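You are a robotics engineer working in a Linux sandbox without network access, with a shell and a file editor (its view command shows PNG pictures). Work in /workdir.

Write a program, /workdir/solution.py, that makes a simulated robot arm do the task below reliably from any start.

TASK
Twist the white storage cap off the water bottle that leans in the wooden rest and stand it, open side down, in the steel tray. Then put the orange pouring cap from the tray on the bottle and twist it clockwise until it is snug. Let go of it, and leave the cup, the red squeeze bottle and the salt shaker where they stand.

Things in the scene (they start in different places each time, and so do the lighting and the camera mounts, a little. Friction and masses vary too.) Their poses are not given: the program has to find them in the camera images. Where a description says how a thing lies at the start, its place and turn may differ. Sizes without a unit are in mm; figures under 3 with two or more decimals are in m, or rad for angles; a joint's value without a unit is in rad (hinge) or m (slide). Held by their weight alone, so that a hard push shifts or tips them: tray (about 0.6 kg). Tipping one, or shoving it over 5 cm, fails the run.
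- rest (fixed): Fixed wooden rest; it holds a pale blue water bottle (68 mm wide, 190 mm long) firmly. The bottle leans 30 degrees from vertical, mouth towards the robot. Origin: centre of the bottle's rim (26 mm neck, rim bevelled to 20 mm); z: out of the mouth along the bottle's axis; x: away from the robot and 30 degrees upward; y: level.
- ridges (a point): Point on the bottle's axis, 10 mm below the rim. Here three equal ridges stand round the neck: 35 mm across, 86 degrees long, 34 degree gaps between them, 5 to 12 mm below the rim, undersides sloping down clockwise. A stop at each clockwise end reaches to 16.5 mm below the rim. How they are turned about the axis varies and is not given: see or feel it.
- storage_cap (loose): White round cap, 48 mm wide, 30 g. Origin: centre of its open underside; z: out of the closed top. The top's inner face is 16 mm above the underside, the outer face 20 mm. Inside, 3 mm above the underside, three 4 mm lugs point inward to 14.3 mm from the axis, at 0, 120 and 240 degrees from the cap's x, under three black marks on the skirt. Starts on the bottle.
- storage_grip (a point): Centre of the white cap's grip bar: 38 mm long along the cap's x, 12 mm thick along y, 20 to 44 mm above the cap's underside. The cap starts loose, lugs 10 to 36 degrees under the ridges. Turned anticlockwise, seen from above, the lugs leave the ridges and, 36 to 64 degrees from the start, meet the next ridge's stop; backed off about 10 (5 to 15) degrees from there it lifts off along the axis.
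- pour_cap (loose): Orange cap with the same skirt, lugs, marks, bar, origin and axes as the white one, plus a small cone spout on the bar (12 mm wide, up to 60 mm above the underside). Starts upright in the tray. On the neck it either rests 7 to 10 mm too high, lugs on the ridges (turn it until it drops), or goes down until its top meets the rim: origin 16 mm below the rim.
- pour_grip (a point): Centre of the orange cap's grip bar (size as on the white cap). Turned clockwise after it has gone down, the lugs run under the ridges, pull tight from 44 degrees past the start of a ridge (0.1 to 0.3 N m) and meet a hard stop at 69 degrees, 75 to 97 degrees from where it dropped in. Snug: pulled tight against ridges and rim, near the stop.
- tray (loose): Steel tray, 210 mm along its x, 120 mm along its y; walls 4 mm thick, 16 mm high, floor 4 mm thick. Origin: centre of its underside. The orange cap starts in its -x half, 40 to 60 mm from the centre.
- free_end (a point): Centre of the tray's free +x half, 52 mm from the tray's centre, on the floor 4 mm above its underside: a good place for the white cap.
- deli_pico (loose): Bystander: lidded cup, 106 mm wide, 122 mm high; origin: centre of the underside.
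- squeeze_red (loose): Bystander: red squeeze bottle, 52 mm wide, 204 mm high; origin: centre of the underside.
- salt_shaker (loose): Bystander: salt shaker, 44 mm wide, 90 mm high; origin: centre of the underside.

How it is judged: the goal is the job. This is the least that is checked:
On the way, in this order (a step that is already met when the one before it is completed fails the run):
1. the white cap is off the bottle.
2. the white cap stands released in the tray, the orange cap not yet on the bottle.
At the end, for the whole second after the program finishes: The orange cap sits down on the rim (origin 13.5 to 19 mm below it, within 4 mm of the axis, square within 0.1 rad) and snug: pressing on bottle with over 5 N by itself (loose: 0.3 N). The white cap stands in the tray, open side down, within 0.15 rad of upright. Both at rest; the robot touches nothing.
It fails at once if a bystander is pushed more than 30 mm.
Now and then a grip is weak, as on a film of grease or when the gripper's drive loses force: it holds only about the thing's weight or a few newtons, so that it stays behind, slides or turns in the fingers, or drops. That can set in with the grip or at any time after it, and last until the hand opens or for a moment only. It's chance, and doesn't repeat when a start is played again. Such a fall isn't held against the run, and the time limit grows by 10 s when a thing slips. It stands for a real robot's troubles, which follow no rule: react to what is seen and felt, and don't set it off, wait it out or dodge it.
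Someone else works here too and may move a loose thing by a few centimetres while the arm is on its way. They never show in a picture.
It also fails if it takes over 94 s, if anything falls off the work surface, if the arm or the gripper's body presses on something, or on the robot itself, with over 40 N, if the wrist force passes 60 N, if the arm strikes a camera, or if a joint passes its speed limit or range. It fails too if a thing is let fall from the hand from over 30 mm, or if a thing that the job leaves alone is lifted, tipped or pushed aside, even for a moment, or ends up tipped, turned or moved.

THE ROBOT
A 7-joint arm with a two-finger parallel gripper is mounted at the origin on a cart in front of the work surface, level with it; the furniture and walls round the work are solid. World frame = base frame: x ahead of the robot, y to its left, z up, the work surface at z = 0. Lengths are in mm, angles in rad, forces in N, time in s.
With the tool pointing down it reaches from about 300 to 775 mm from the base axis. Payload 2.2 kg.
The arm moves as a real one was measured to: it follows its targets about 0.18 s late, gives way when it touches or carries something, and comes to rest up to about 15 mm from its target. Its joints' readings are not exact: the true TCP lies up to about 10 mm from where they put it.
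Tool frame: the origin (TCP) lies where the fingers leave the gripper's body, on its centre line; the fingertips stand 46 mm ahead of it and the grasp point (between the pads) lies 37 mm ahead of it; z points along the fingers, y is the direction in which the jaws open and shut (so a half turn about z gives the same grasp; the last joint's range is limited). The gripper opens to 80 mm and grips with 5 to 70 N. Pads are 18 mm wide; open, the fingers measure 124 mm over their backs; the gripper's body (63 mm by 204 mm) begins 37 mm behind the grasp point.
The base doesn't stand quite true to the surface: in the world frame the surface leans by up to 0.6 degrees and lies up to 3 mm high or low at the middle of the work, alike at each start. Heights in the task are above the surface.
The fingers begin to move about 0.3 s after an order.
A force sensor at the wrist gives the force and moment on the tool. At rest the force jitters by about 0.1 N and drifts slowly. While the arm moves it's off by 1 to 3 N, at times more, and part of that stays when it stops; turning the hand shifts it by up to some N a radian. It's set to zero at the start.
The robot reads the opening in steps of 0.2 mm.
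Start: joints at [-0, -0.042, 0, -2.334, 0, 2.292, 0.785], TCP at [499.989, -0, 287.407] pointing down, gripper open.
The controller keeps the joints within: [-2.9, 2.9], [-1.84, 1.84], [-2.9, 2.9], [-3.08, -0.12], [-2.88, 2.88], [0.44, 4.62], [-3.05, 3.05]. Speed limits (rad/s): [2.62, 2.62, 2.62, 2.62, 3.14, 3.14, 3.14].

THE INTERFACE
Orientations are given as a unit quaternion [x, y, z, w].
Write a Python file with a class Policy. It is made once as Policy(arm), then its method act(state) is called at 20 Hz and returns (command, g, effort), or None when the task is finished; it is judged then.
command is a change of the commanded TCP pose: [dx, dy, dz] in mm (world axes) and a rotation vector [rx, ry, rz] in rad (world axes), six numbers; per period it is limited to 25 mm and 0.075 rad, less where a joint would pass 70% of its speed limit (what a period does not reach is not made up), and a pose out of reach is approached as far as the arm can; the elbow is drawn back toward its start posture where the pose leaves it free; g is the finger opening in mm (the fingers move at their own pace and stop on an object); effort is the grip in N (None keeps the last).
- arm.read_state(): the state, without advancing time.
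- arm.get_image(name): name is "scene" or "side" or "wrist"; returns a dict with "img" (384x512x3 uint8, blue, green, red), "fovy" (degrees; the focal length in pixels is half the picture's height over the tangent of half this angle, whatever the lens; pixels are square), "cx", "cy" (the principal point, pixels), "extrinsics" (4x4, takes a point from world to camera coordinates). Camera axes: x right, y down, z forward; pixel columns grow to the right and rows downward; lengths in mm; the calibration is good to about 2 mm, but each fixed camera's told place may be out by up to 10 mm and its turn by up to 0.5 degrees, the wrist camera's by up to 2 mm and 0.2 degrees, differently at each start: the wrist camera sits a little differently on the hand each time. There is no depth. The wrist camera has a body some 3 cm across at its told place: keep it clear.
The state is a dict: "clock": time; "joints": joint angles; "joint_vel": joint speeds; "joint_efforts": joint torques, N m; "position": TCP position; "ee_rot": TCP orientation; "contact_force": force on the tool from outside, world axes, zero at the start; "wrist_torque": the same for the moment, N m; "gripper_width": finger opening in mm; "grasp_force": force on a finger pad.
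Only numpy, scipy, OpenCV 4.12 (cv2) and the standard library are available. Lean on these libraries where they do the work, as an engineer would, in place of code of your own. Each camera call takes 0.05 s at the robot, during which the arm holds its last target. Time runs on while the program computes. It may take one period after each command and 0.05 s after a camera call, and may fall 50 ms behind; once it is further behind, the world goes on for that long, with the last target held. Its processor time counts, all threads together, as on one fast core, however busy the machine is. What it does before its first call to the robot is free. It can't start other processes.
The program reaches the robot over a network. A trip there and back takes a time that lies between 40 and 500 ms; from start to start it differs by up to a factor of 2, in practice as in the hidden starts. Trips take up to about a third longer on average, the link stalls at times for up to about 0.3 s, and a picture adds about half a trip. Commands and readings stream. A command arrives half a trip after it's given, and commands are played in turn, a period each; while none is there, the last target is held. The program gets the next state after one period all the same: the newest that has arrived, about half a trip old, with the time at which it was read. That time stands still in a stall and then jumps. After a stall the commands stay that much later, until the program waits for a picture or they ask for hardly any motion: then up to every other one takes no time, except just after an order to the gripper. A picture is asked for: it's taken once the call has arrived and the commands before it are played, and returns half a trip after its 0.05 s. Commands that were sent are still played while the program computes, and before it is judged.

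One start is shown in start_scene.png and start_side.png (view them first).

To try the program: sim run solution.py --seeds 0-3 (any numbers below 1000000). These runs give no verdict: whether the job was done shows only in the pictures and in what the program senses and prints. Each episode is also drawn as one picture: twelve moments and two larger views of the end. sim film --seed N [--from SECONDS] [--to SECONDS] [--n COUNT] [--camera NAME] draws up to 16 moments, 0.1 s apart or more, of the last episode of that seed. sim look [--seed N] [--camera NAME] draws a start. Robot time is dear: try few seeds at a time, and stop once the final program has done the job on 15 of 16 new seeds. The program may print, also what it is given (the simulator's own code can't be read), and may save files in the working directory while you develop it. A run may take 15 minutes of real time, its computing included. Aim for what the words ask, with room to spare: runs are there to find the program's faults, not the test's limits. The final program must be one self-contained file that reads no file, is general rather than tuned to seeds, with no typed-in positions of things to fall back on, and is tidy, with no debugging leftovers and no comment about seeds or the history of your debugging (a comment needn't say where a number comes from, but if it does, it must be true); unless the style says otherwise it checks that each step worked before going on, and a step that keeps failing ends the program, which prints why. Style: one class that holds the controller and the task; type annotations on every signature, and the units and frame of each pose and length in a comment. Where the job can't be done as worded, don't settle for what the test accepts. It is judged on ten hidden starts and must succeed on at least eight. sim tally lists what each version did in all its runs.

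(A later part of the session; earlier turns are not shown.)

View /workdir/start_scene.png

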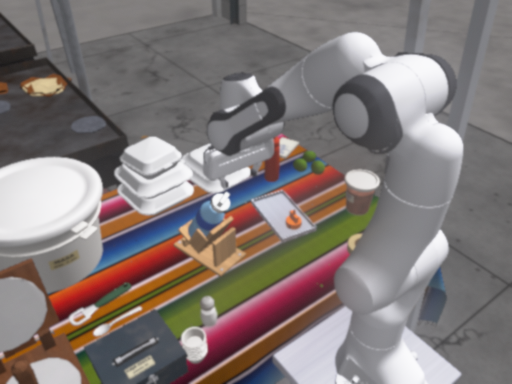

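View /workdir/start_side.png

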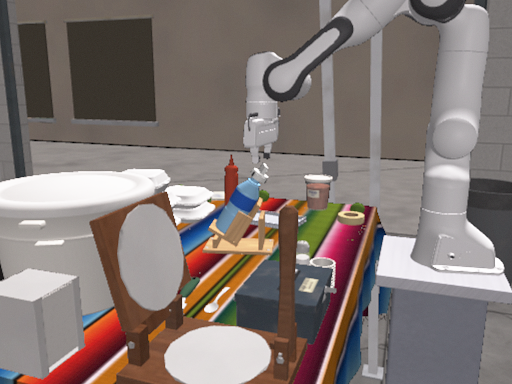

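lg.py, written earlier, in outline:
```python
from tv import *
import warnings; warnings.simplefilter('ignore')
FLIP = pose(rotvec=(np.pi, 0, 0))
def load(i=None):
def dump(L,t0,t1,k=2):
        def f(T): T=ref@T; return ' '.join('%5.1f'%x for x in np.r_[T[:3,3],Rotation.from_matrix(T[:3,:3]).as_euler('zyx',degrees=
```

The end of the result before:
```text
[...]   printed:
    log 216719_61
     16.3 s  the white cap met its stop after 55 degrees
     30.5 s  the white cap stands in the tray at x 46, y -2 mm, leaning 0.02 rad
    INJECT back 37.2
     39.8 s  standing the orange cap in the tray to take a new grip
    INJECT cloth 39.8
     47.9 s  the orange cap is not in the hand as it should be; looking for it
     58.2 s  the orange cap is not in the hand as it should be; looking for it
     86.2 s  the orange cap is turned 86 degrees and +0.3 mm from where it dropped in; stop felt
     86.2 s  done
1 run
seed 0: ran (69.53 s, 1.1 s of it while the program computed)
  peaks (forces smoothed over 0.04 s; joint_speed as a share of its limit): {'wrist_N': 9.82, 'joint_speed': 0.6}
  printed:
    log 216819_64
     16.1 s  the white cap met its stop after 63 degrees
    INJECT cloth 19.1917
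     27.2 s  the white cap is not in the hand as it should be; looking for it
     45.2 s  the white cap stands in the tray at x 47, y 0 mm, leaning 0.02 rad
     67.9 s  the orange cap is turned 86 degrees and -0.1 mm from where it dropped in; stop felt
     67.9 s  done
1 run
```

```bash
cd /workdir; ph(){ python3 lg.py $1 | tr ' ' '\n' | grep -v wait | sed 's/fit_orange//;s/stow_white//' | tr '\n' ' '; echo; echo; }; ph 216597_33; ph 216719_61; python3 - <<'E'
from lg import *
A=[v['img'] for v in load('216680_70')[0][4:8]]; B=[v['img'] for v in load('216719_61')[0][10:14]]; C=[v['img'] for v in load('216597_33')[0][4:8]]
tile(A+B+C,4)
E
```

View /workdir/pics/a.png

```text
0.0:survey/move 1.6:survey/rest 2.3:survey/move 5.0:survey/rest 5.5:/grasp/move 8.3:/grasp/settle/rest 8.7:/grasp/move 10.8:/grasp/settle/rest 11.7:/grasp/settle/rest 12.5:/grasp/settle/rest 13.4:/grasp/settle/rest 14.8:/grasp/fingers 15.2:/unscrew/twist 18.9:/find_again/rest 19.8:/find_again/let_go/fingers 20.3:/find_again/let_go/move 21.0:/find_again/move 24.4:/find_again/rest 24.7:/grasp/move 28.1:/grasp/settle/rest 28.3:/grasp/move 30.3:/grasp/settle/rest 31.0:/grasp/settle/rest 32.0:/grasp/fingers 32.4:/unscrew/twist 34.4:/unscrew/move 35.2:/unscrew/rest 35.5:/unscrew/lift/move 37.5:/stand_in_tray/stand_in_tray/travel/move 40.3:/stand_in_tray/stand_in_tray/settle/rest 40.6:/stand_in_tray/stand_in_tray/move 42.1:/stand_in_tray/stand_in_tray/move 43.8:/stand_in_tray/stand_in_tray/rest 44.6:/stand_in_tray/stand_in_tray/let_go/fingers 45.1:/stand_in_tray/stand_in_tray/let_go/move 46.2:/stand_in_tray/stand_in_tray/rest 46.6:/grasp/travel/move 48.0:/grasp/settle/rest 48.4:/grasp/move 50.4:/grasp/settle/rest 51.6:/grasp/fingers 52.1:/lift/move 53.4:/seat/seat/travel/move 56.1:/seat/seat/settle/rest 57.3:/seat/seat/move 59.2:/seat/seat/settle/rest 60.2:/seat/seat/settle/rest 60.5:/seat/seat/move 63.9:/seat/seat/rest 64.1:/tighten/twist 69.0:/tighten/let_go/fingers 69.5:/tighten/let_go/move 70.6:/tighten/rest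 71.1:/grasp/move 74.9:/grasp/settle/rest 75.3:/grasp/move 77.3:/grasp/settle/rest 78.3:/grasp/fingers 78.8:/tighten/twist 80.2:/tighten/let_go/fingers 80.7:/tighten/let_go/move 81.8:/tighten/rest 82.4:  

0.0:survey/move 1.7:survey/rest 2.1:survey/move 4.9:survey/rest 5.3:/grasp/move 7.2:/grasp/settle/rest 7.6:/grasp/move 9.6:/grasp/settle/rest 10.4:/grasp/settle/rest 11.0:/grasp/settle/rest 12.3:/grasp/fingers 12.7:/unscrew/twist 16.3:/unscrew/move 17.1:/unscrew/rest 17.4:/unscrew/lift/move 19.4:/stand_in_tray/stand_in_tray/travel/move 22.3:/stand_in_tray/stand_in_tray/settle/rest 23.7:/stand_in_tray/stand_in_tray/settle/rest 24.3:/stand_in_tray/stand_in_tray/move 25.9:/stand_in_tray/stand_in_tray/move 27.6:/stand_in_tray/stand_in_tray/rest 28.4:/stand_in_tray/stand_in_tray/let_go/fingers 28.9:/stand_in_tray/stand_in_tray/let_go/move 30.0:/stand_in_tray/stand_in_tray/rest 30.5:/grasp/travel/move 31.7:/grasp/settle/rest 32.0:/grasp/move 33.9:/grasp/settle/rest 34.6:/grasp/settle/rest 35.6:/grasp/fingers 36.0:/lift/move 37.2:/seat/travel/move 39.8:/stand_in_tray/travel/move 42.7:/stand_in_tray/settle/rest 43.2:/stand_in_tray/move 45.0:/stand_in_tray/rest 45.8:/stand_in_tray/let_go/fingers 46.3:/stand_in_tray/let_go/move 48.1:/find_again/rest 48.9:/find_again/let_go/fingers 49.1:/find_again/let_go/move 50.0:/find_again/rest 50.3:/grasp/travel/move 51.9:/grasp/settle/rest 52.4:/grasp/move 54.3:/grasp/settle/rest 55.0:/grasp/settle/rest 55.7:/grasp/settle/rest 56.7:/grasp/fingers 57.1:/lift/move 58.4:/find_again/rest 59.4:/find_again/let_go/fingers 60.0:/find_again/let_go/move 60.9:/find_again/rest 61.2:/grasp/travel/move 62.2:/grasp/settle/rest 62.6:/grasp/move 64.6:/grasp/settle/rest 65.3:/grasp/settle/rest 66.2:/grasp/fingers 66.7:/lift/move 67.9:/seat/seat/travel/move 70.9:/seat/seat/settle/rest 71.4:/seat/seat/move 73.1:/seat/seat/settle/rest 74.0:/seat/seat/settle/rest 74.6:/seat/seat/settle/rest 75.4:/seat/seat/settle/rest 75.6:/seat/seat/move 79.2:/seat/seat/rest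 79.4:/tighten/twist 84.2:/tighten/let_go/fingers 84.7:/tighten/let_go/move 85.8:/tighten/rest 86.2:
```

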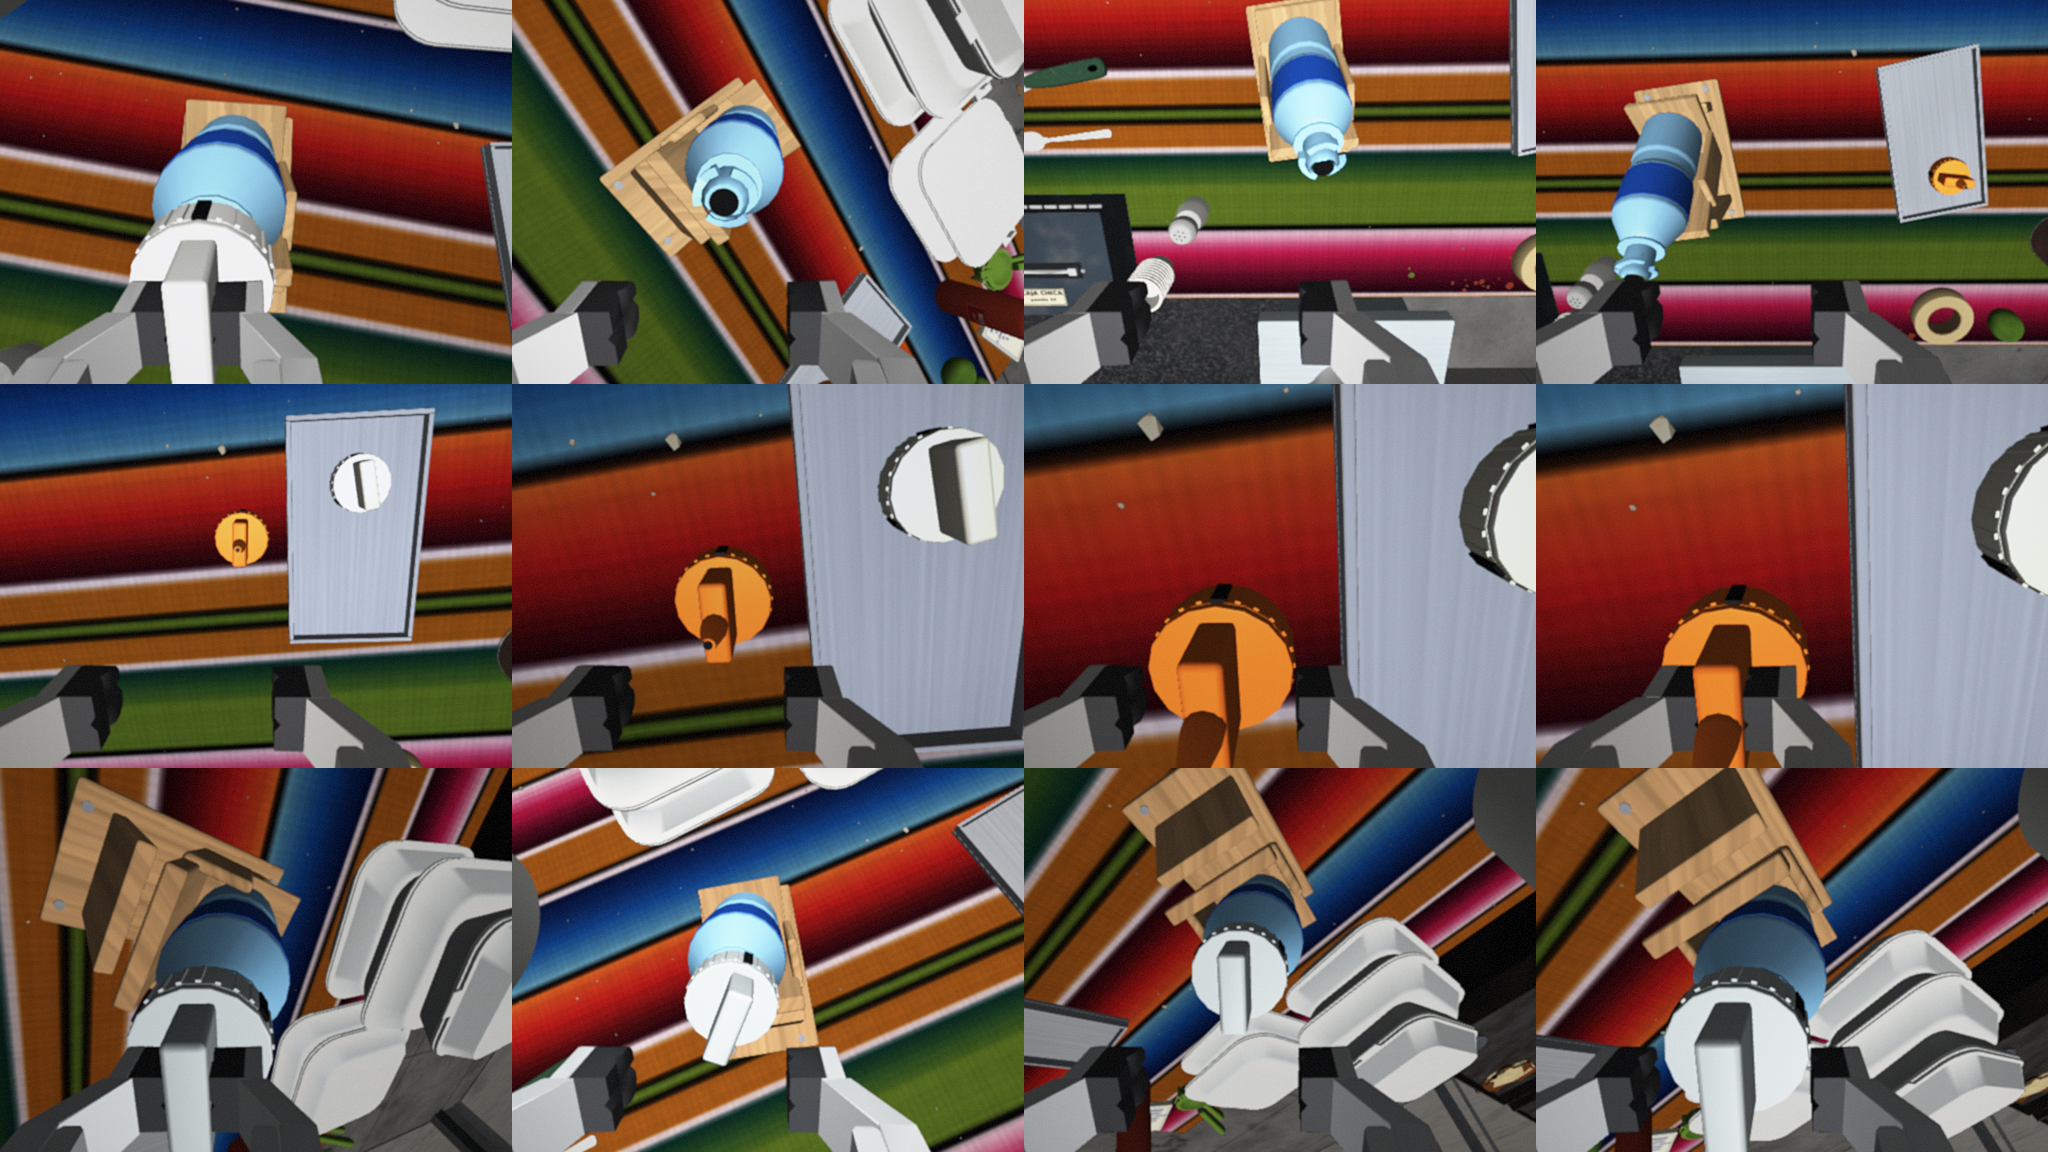

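```bash
cd /workdir; sim film --seed 22 --from 18.5 --to 21.8 --n 12 --camera wrist; python3 lg.py 216680_70 18 21.5 3 | cut -c1-190; python3 lg.py 216719_61 56.8 58.6 3 | cut -c1-190; cp $(ls -t pics/part_22* | head -1) pics/b.png;  sim film --seed 22 --from 19 --to 35 --n 12 --camera scene;  cp $(ls -t pics/part_22* | head -1) pics/a.png
```

View /workdir/pics/b.png

View /workdir/pics/a.png

```text
picture: /workdir/pics/part_1_22.png
18.02 g[ -0.0  -0.0] h[  2.4  -2.5   1.2   0.0  -0.2   0.4] b[ 2.6 -3.6  1.6 -1.5] F[ -0.2   0.2  -0.2] M[ 0.67  0.47 -0.01] w11.7 60 stow_white/unscrew/rest
18.18 g[ -0.0  -0.0] h[  2.0  -2.9   1.1  -0.0  -0.2  -0.1] b[ 2.5 -3.9  1.4 -0.5] F[ -0.3   0.0  -0.2] M[ 0.66  0.47 -0.01] w11.7 60 stow_white/unscrew/rest
18.31 g[  0.0  -0.0] h[  1.8  -3.0   1.1  -0.0  -0.1  -0.2] b[ 2.2 -3.5  0.7 -0.4] F[ -0.1  -0.3  -0.6] M[ 0.67  0.46 -0.01] w11.7 60 _white/unscrew/lift/move
18.48 g[  0.6  -0.0] h[  2.0  -2.8   1.1  -0.0  -0.2  -0.2] b[ 1.5 -2.3  3.2 -0.9] F[ -0.0  -0.4  -0.4] M[ 0.67  0.45 -0.01] w11.7 60 _white/unscrew/lift/move
18.62 g[  2.8  -0.0] h[  2.1  -2.8   1.1  -0.0  -0.2  -0.2] b[ 0.3 -1.4  5.6 -0.7] F[ -0.2  -0.6  -0.4] M[ 0.65  0.47 -0.01] w11.7 60 _white/unscrew/lift/move
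18.77 g[  6.8  -0.0] h[  2.3  -2.6   1.1  -0.0  -0.1  -0.1] b[-0.3 -0.9  5.9  0.1] F[  0.1  -0.7  -0.2] M[ 0.66  0.46 -0.01] w11.7 60 _white/unscrew/lift/move
18.90 g[ 11.3  -0.1] h[  2.2  -2.4   1.0  -0.0  -0.1  -0.1] b[-0.7 -0.6  6.0  0.2] F[ -0.1  -0.6  -0.2] M[ 0.65  0.46 -0.01] w12.8  0 _white/unscrew/lift/move
19.08 g[ 15.8  -0.1] h[  2.1  -2.6   1.5  -0.1  -0.1  -0.2] b[-0.8 -0.4  6.1  0.2] F[ -0.2  -0.7  -0.3] M[ 0.66  0.46 -0.02] w13.3  0 _white/unscrew/lift/move
19.23 g[ 20.3  -0.1] h[  2.4  -2.7   4.0  -0.1  -0.2  -0.5] b[-1.1 -0.1  6.1  0.2] F[  0.1  -0.4  -0.4] M[ 0.67  0.45 -0.00] w13.3  0 _white/unscrew/lift/move
19.38 g[ 24.3  -0.2] h[  2.7  -2.9   7.5  -0.1  -0.2  -0.5] b[-1.4  0.3  6.2  0.2] F[ -0.0   0.1  -0.7] M[ 0.67  0.45 -0.01] w13.3  0 _white/unscrew/lift/move
19.53 g[ 25.3  -0.2] h[  2.9  -3.4  12.0  -0.1  -0.2  -0.5] b[-0.1 -1.0  2.8 -0.3] F[  0.4  -0.1   0.3] M[ 0.66  0.45 -0.01] w 0.5  0 ite/find_again/rest/wait
19.68 g[ 25.3  -0.2] h[  3.0  -3.9  16.8  -0.2  -0.1  -0.6] b[ 0.3 -1.3  1.9 -0.4] F[ -0.2  -0.5   0.1] M[ 0.66  0.45 -0.00] w 0.5  0 ite/find_again/rest/wait
19.83 g[ 25.3  -0.2] h[  2.9  -4.1  21.3  -0.2  -0.2  -0.6] b[ 0.3 -1.4  1.8 -0.4] F[ -0.5  -0.2  -0.1] M[ 0.68  0.45 -0.01] w 0.5  0 ow_white/find_again/rest
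19.99 g[ 25.3  -0.2] h[  3.1  -4.6  22.9  -0.4  -0.3  -0.8] b[ 0.3 -1.4  1.7 -0.4] F[ -0.5  -0.4  -0.0] M[ 0.66  0.47 -0.01] w 0.5  0 ow_white/find_again/rest
20.10 g[ 22.9  -0.8] h[  3.0  -4.6  22.9  -0.4  -0.3  -0.8] b[ 0.3 -1.4  1.7 -0.4] F[ -0.4  -0.4  -0.3] M[ 0.65  0.46 -0.01] w20.8  0 gain/let_go/fingers/wait
20.27 g[ 22.9  -0.8] h[  3.0  -4.7  22.9  -0.4  -0.3  -0.9] b[ 0.3 -1.4  1.7 -0.4] F[ -0.2  -0.4  -0.0] M[ 0.65  0.46 -0.00] w29.5  0 gain/let_go/fingers/wait
20.43 g[ 22.9  -0.8] h[  2.9  -4.8  22.9  -0.4  -0.3  -1.0] b[ 0.3 -1.4  1.7 -0.4] F[ -0.1  -0.3  -0.2] M[ 0.64  0.44 -0.01] w30.0  0 gain/let_go/fingers/wait
20.57 g[ 22.9  -0.8] h[  2.8  -4.8  22.9  -0.4  -0.3  -1.0] b[ 0.3 -1.4  1.7 -0.4] F[ -0.0  -0.4  -0.3] M[ 0.65  0.45 -0.01] w30.0  0 gain/let_go/fingers/wait
20.71 g[ 22.9  -0.8] h[  2.8  -4.9  22.9  -0.4  -0.3  -1.1] b[ 0.3 -1.4  1.7 -0.4] F[ -0.0  -0.6  -0.3] M[ 0.65  0.45 -0.01] w34.1  0 ind_again/let_go/fingers
20.86 g[ 22.9  -0.8] h[  2.7  -4.9  22.9  -0.3  -0.3  -1.1] b[ 0.3 -1.4  1.7 -0.4] F[ -0.1  -0.5  -0.2] M[ 0.64  0.45 -0.00] w46.3  0 ind_again/let_go/fingers
21.03 g[ 23.1  -0.8] h[  2.7  -5.0  22.9  -0.3  -0.3  -1.2] b[-0.3 -1.3  2.8  0.2] F[ -0.1  -0.6  -0.5] M[ 0.64  0.44 -0.00] w47.9  0 e/find_again/let_go/move
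21.17 g[ 29.8  -0.8] h[  2.7  -5.0  22.9  -0.3  -0.3  -1.2] b[-1.4  0.3  5.7  0.3] F[ -0.1  -0.6  -0.2] M[ 0.64  0.45 -0.01] w48.1  0 e/find_again/let_go/move
21.33 g[ 48.9  -0.8] h[  2.8  -4.9  22.9  -0.3  -0.3  -1.3] b[-1.5  0.6  6.1  0.2] F[ -0.0  -0.6   0.1] M[ 0.64  0.45 -0.01] w48.1  0 e/find_again/let_go/move
21.48 g[ 64.7  -0.8] h[  3.0  -4.7  22.9  -0.3  -0.3  -1.2] b[-1.5  0.6  6.1  0.2] F[ -0.1  -0.7  -0.2] M[ 0.66  0.44 -0.01] w48.1  0 e/find_again/let_go/move
56.81 g[  0.0   0.0] h[ -0.0  -0.1   0.2   0.0   0.0  -0.1] b[ 7.4 -2.3 -1.0  1.1] F[  0.1   0.0   0.2] M[ 0.00  0.01 -0.00] w29.1  0 fit_orange/grasp/fingers
56.95 g[  0.0   0.0] h[  0.0  -0.1   0.3   0.0  -0.0  -0.1] b[ 7.4 -2.3 -1.0  1.1] F[ -0.0   0.1   0.1] M[-0.00  0.01 -0.00] w14.9  0 fit_orange/grasp/fingers
57.09 g[  0.1  -0.0] h[  0.4  -0.1   0.4   0.0  -0.0  -0.1] b[ 5.1 -2.0  0.8  1.1] F[ -0.2   0.1   0.5] M[-0.01  0.06 -0.00] w11.7 60 fit_orange/lift/move
57.47 g[  2.2  -0.0] h[  0.4  -0.1   0.4   0.0  -0.1  -0.1] b[ 0.9 -1.5  5.0  1.0] F[  0.0  -0.1   0.2] M[-0.01  0.00  0.00] w11.9  1 fit_orange/lift/move
57.60 g[ 10.9  -0.0] h[  0.5  -0.1   0.4   0.0  -0.1  -0.1] b[-0.1 -1.3  5.9  0.9] F[  0.0   0.0   0.1] M[-0.01  0.01  0.00] w11.9  1 fit_orange/lift/move
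57.76 g[ 26.3  -0.0] h[  0.5  -0.1   0.4   0.0  -0.1  -0.1] b[-0.3 -1.3  6.0  0.7] F[  0.1  -0.1   0.1] M[-0.01  0.01 -0.00] w11.9  1 fit_orange/lift/move
57.91 g[ 42.8  -0.1] h[  1.8  -0.2   3.8  -0.0  -0.3  -0.1] b[-0.3 -1.2  6.0  0.2] F[  0.5  -0.6  -1.0] M[ 0.00  0.01  0.00] w11.9  1 fit_orange/lift/move
58.07 g[ 54.2  -0.1] h[  4.0  -0.5  15.8  -0.0  -0.4  -0.1] b[-0.3 -1.2  6.0 -0.0] F[  0.4  -0.2  -1.1] M[ 0.01  0.02 -0.01] w11.9  1 fit_orange/lift/move
58.21 g[ 56.2  -0.1] h[  6.3  -0.7  33.0  -0.0  -0.5  -0.1] b[ 2.6 -1.4  3.4  0.2] F[ -0.3   1.1  -0.2] M[ 0.03  0.02 -0.01] w 6.4  1 nge/find_again/rest/wait
58.37 g[ 56.2  -0.1] h[  7.7  -0.8  50.8   0.0  -0.6  -0.1] b[ 3.5 -1.4  2.6  0.3] F[ -0.5   0.6   0.0] M[-0.00  0.02 -0.00] w 0.5  0 nge/find_again/rest/wait
58.52 g[ 56.2  -0.1] h[  8.2  -0.9  57.3  -0.0  -0.9  -0.1] b[ 3.6 -1.4  2.5  0.3] F[ -0.0   0.3   0.8] M[-0.01 -0.02  0.00] w 0.5  0 t_orange/find_again/rest
picture: /workdir/pics/part_2_22.png
ls: cannot access 'pics/part_22*': No such file or directory
cp: missing destination file operand after 'pics/b.png'
Try 'cp --help' for more information.
ls: cannot access 'pics/part_22*': No such file or directory
cp: missing destination file operand after 'pics/a.png'
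Try 'cp --help' for more information.
```

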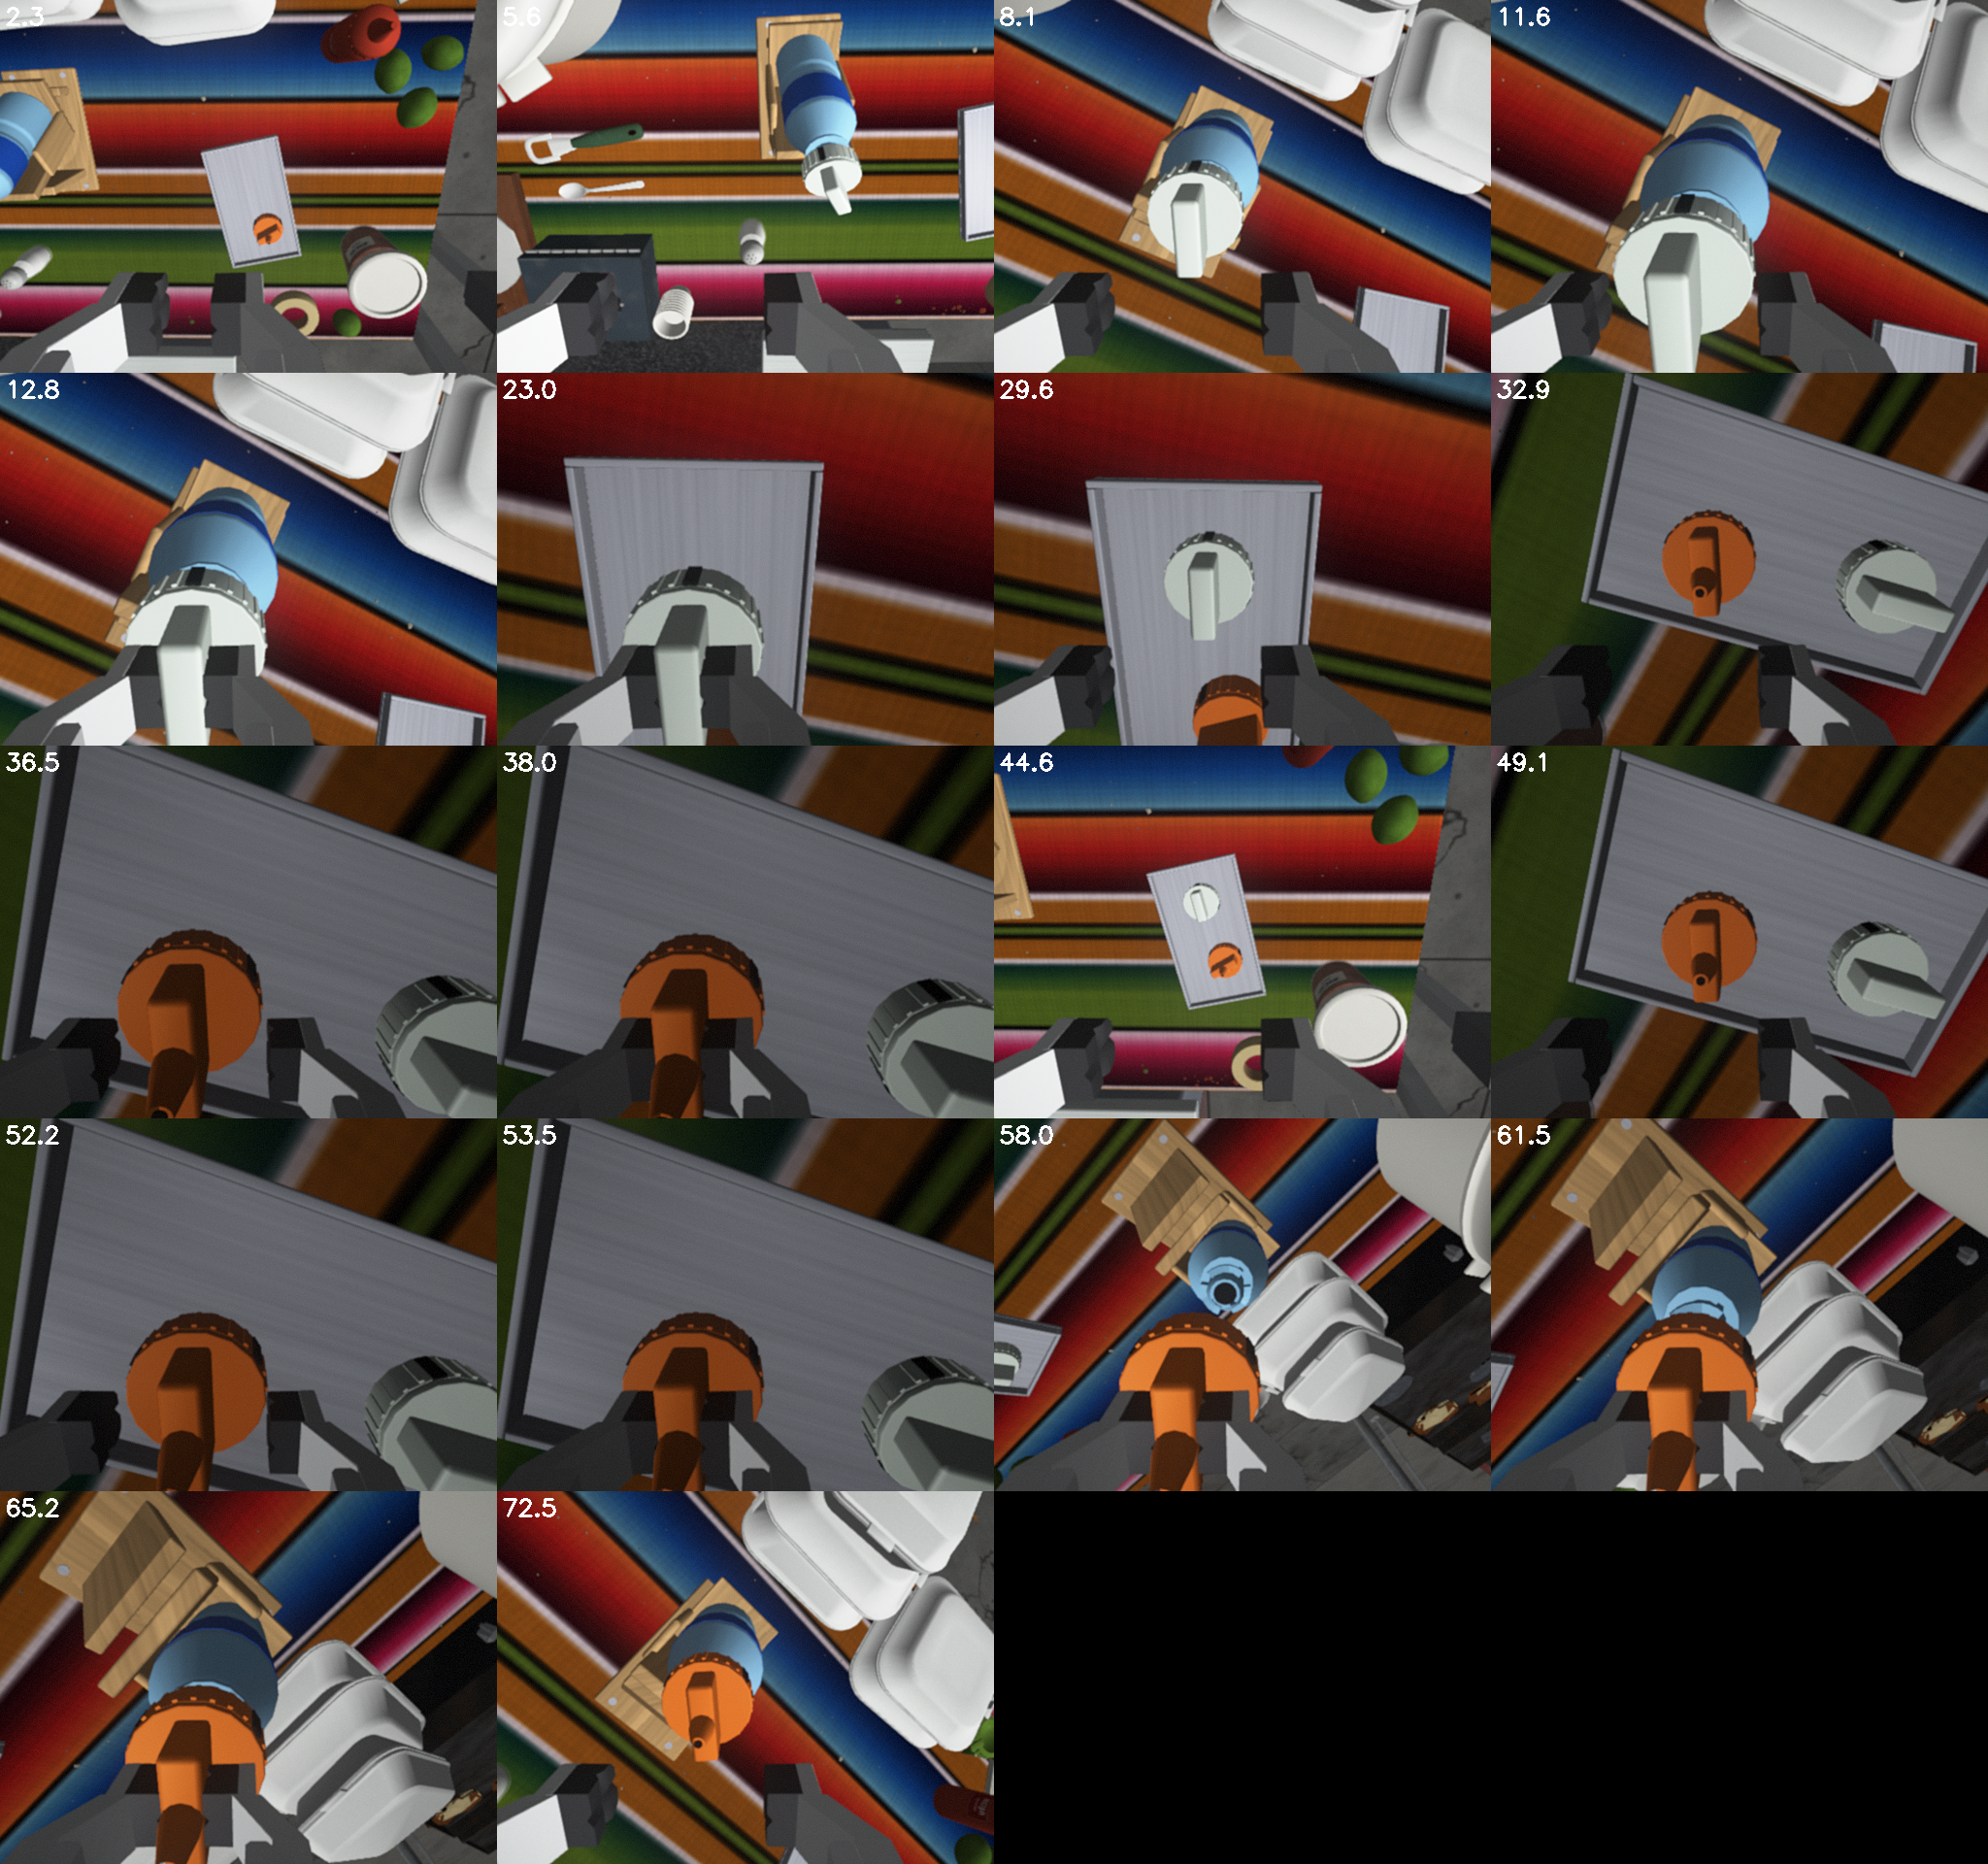

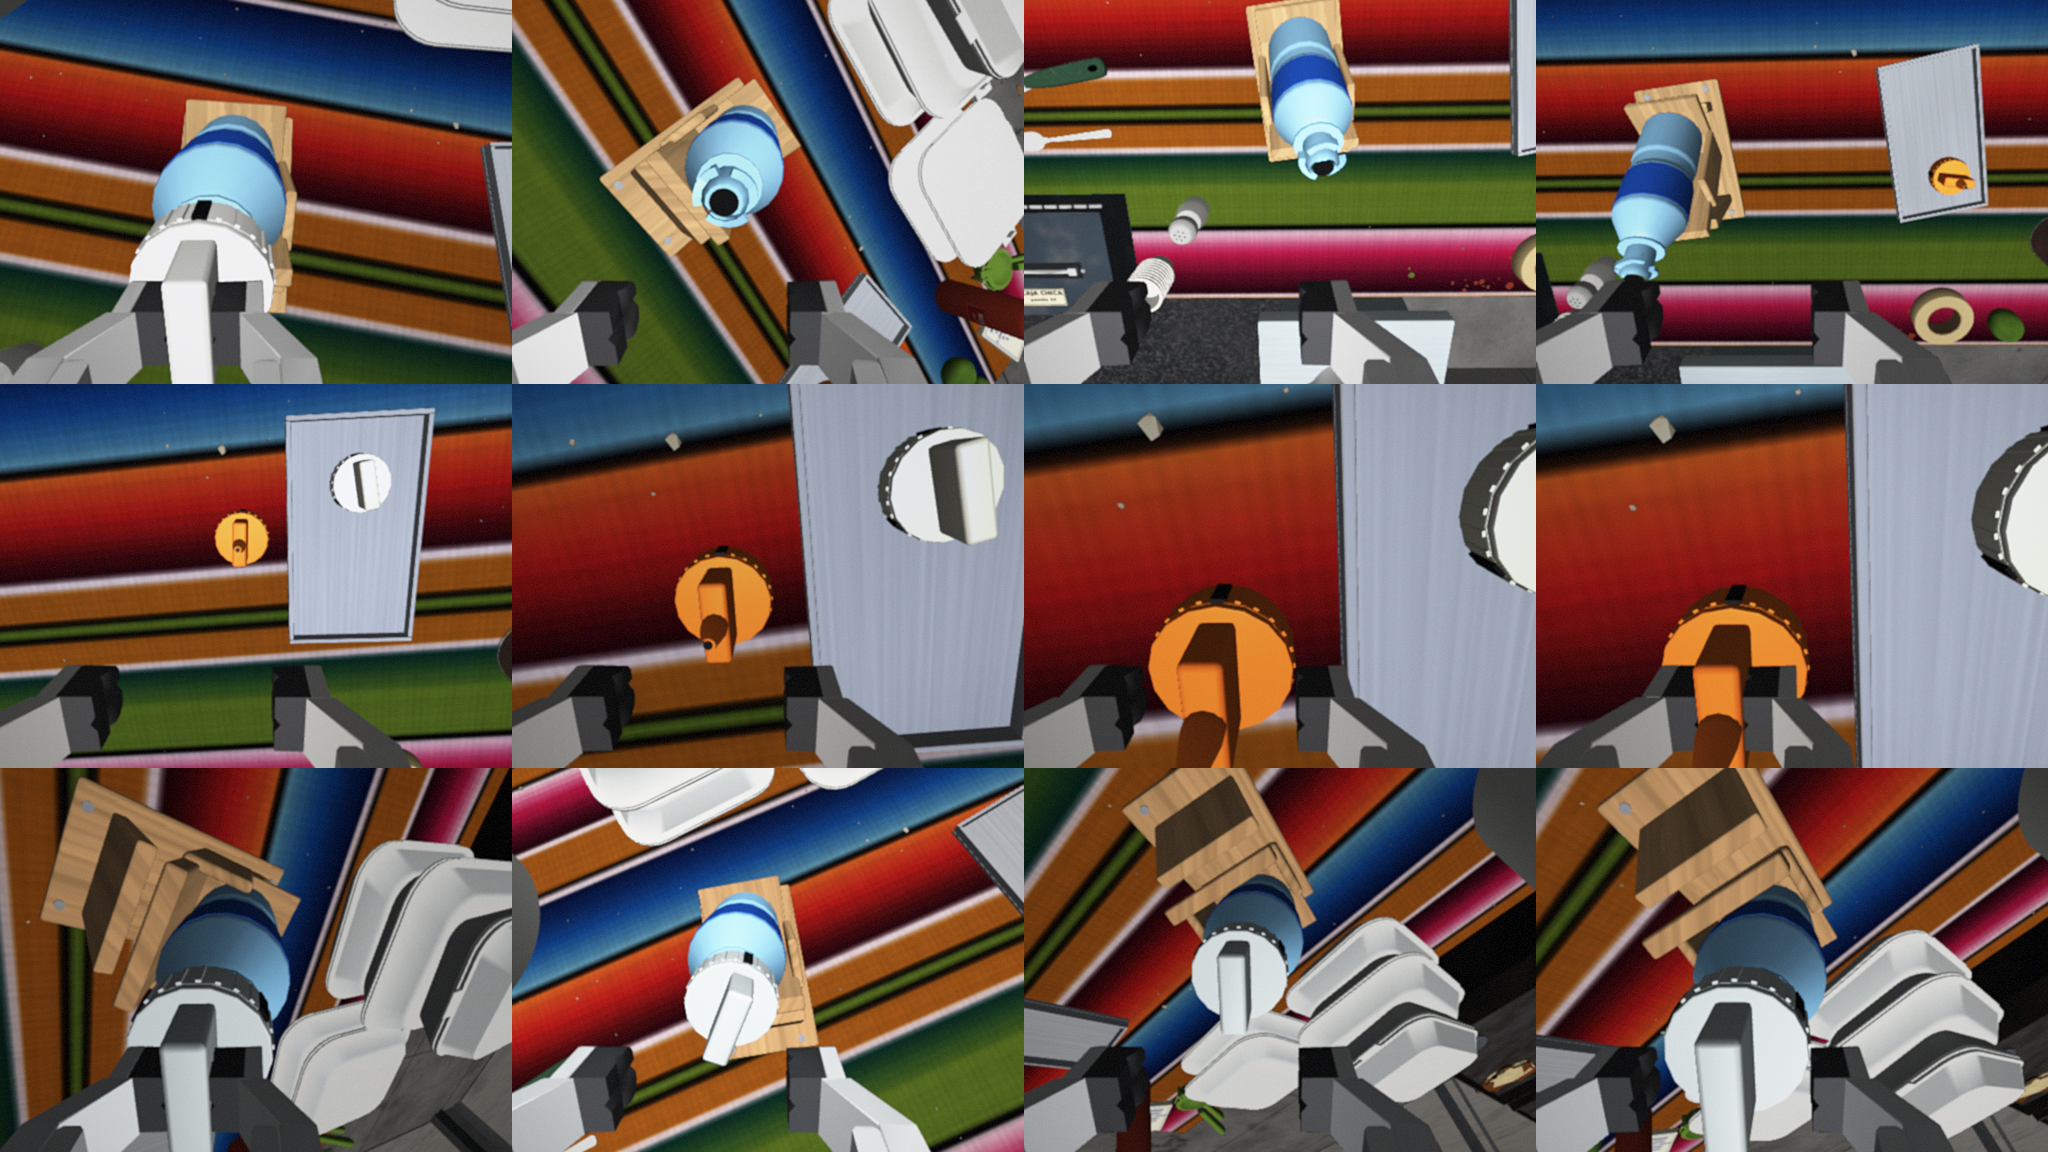

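View /workdir/pics/part_1_22.png

View /workdir/pics/part_2_22.png

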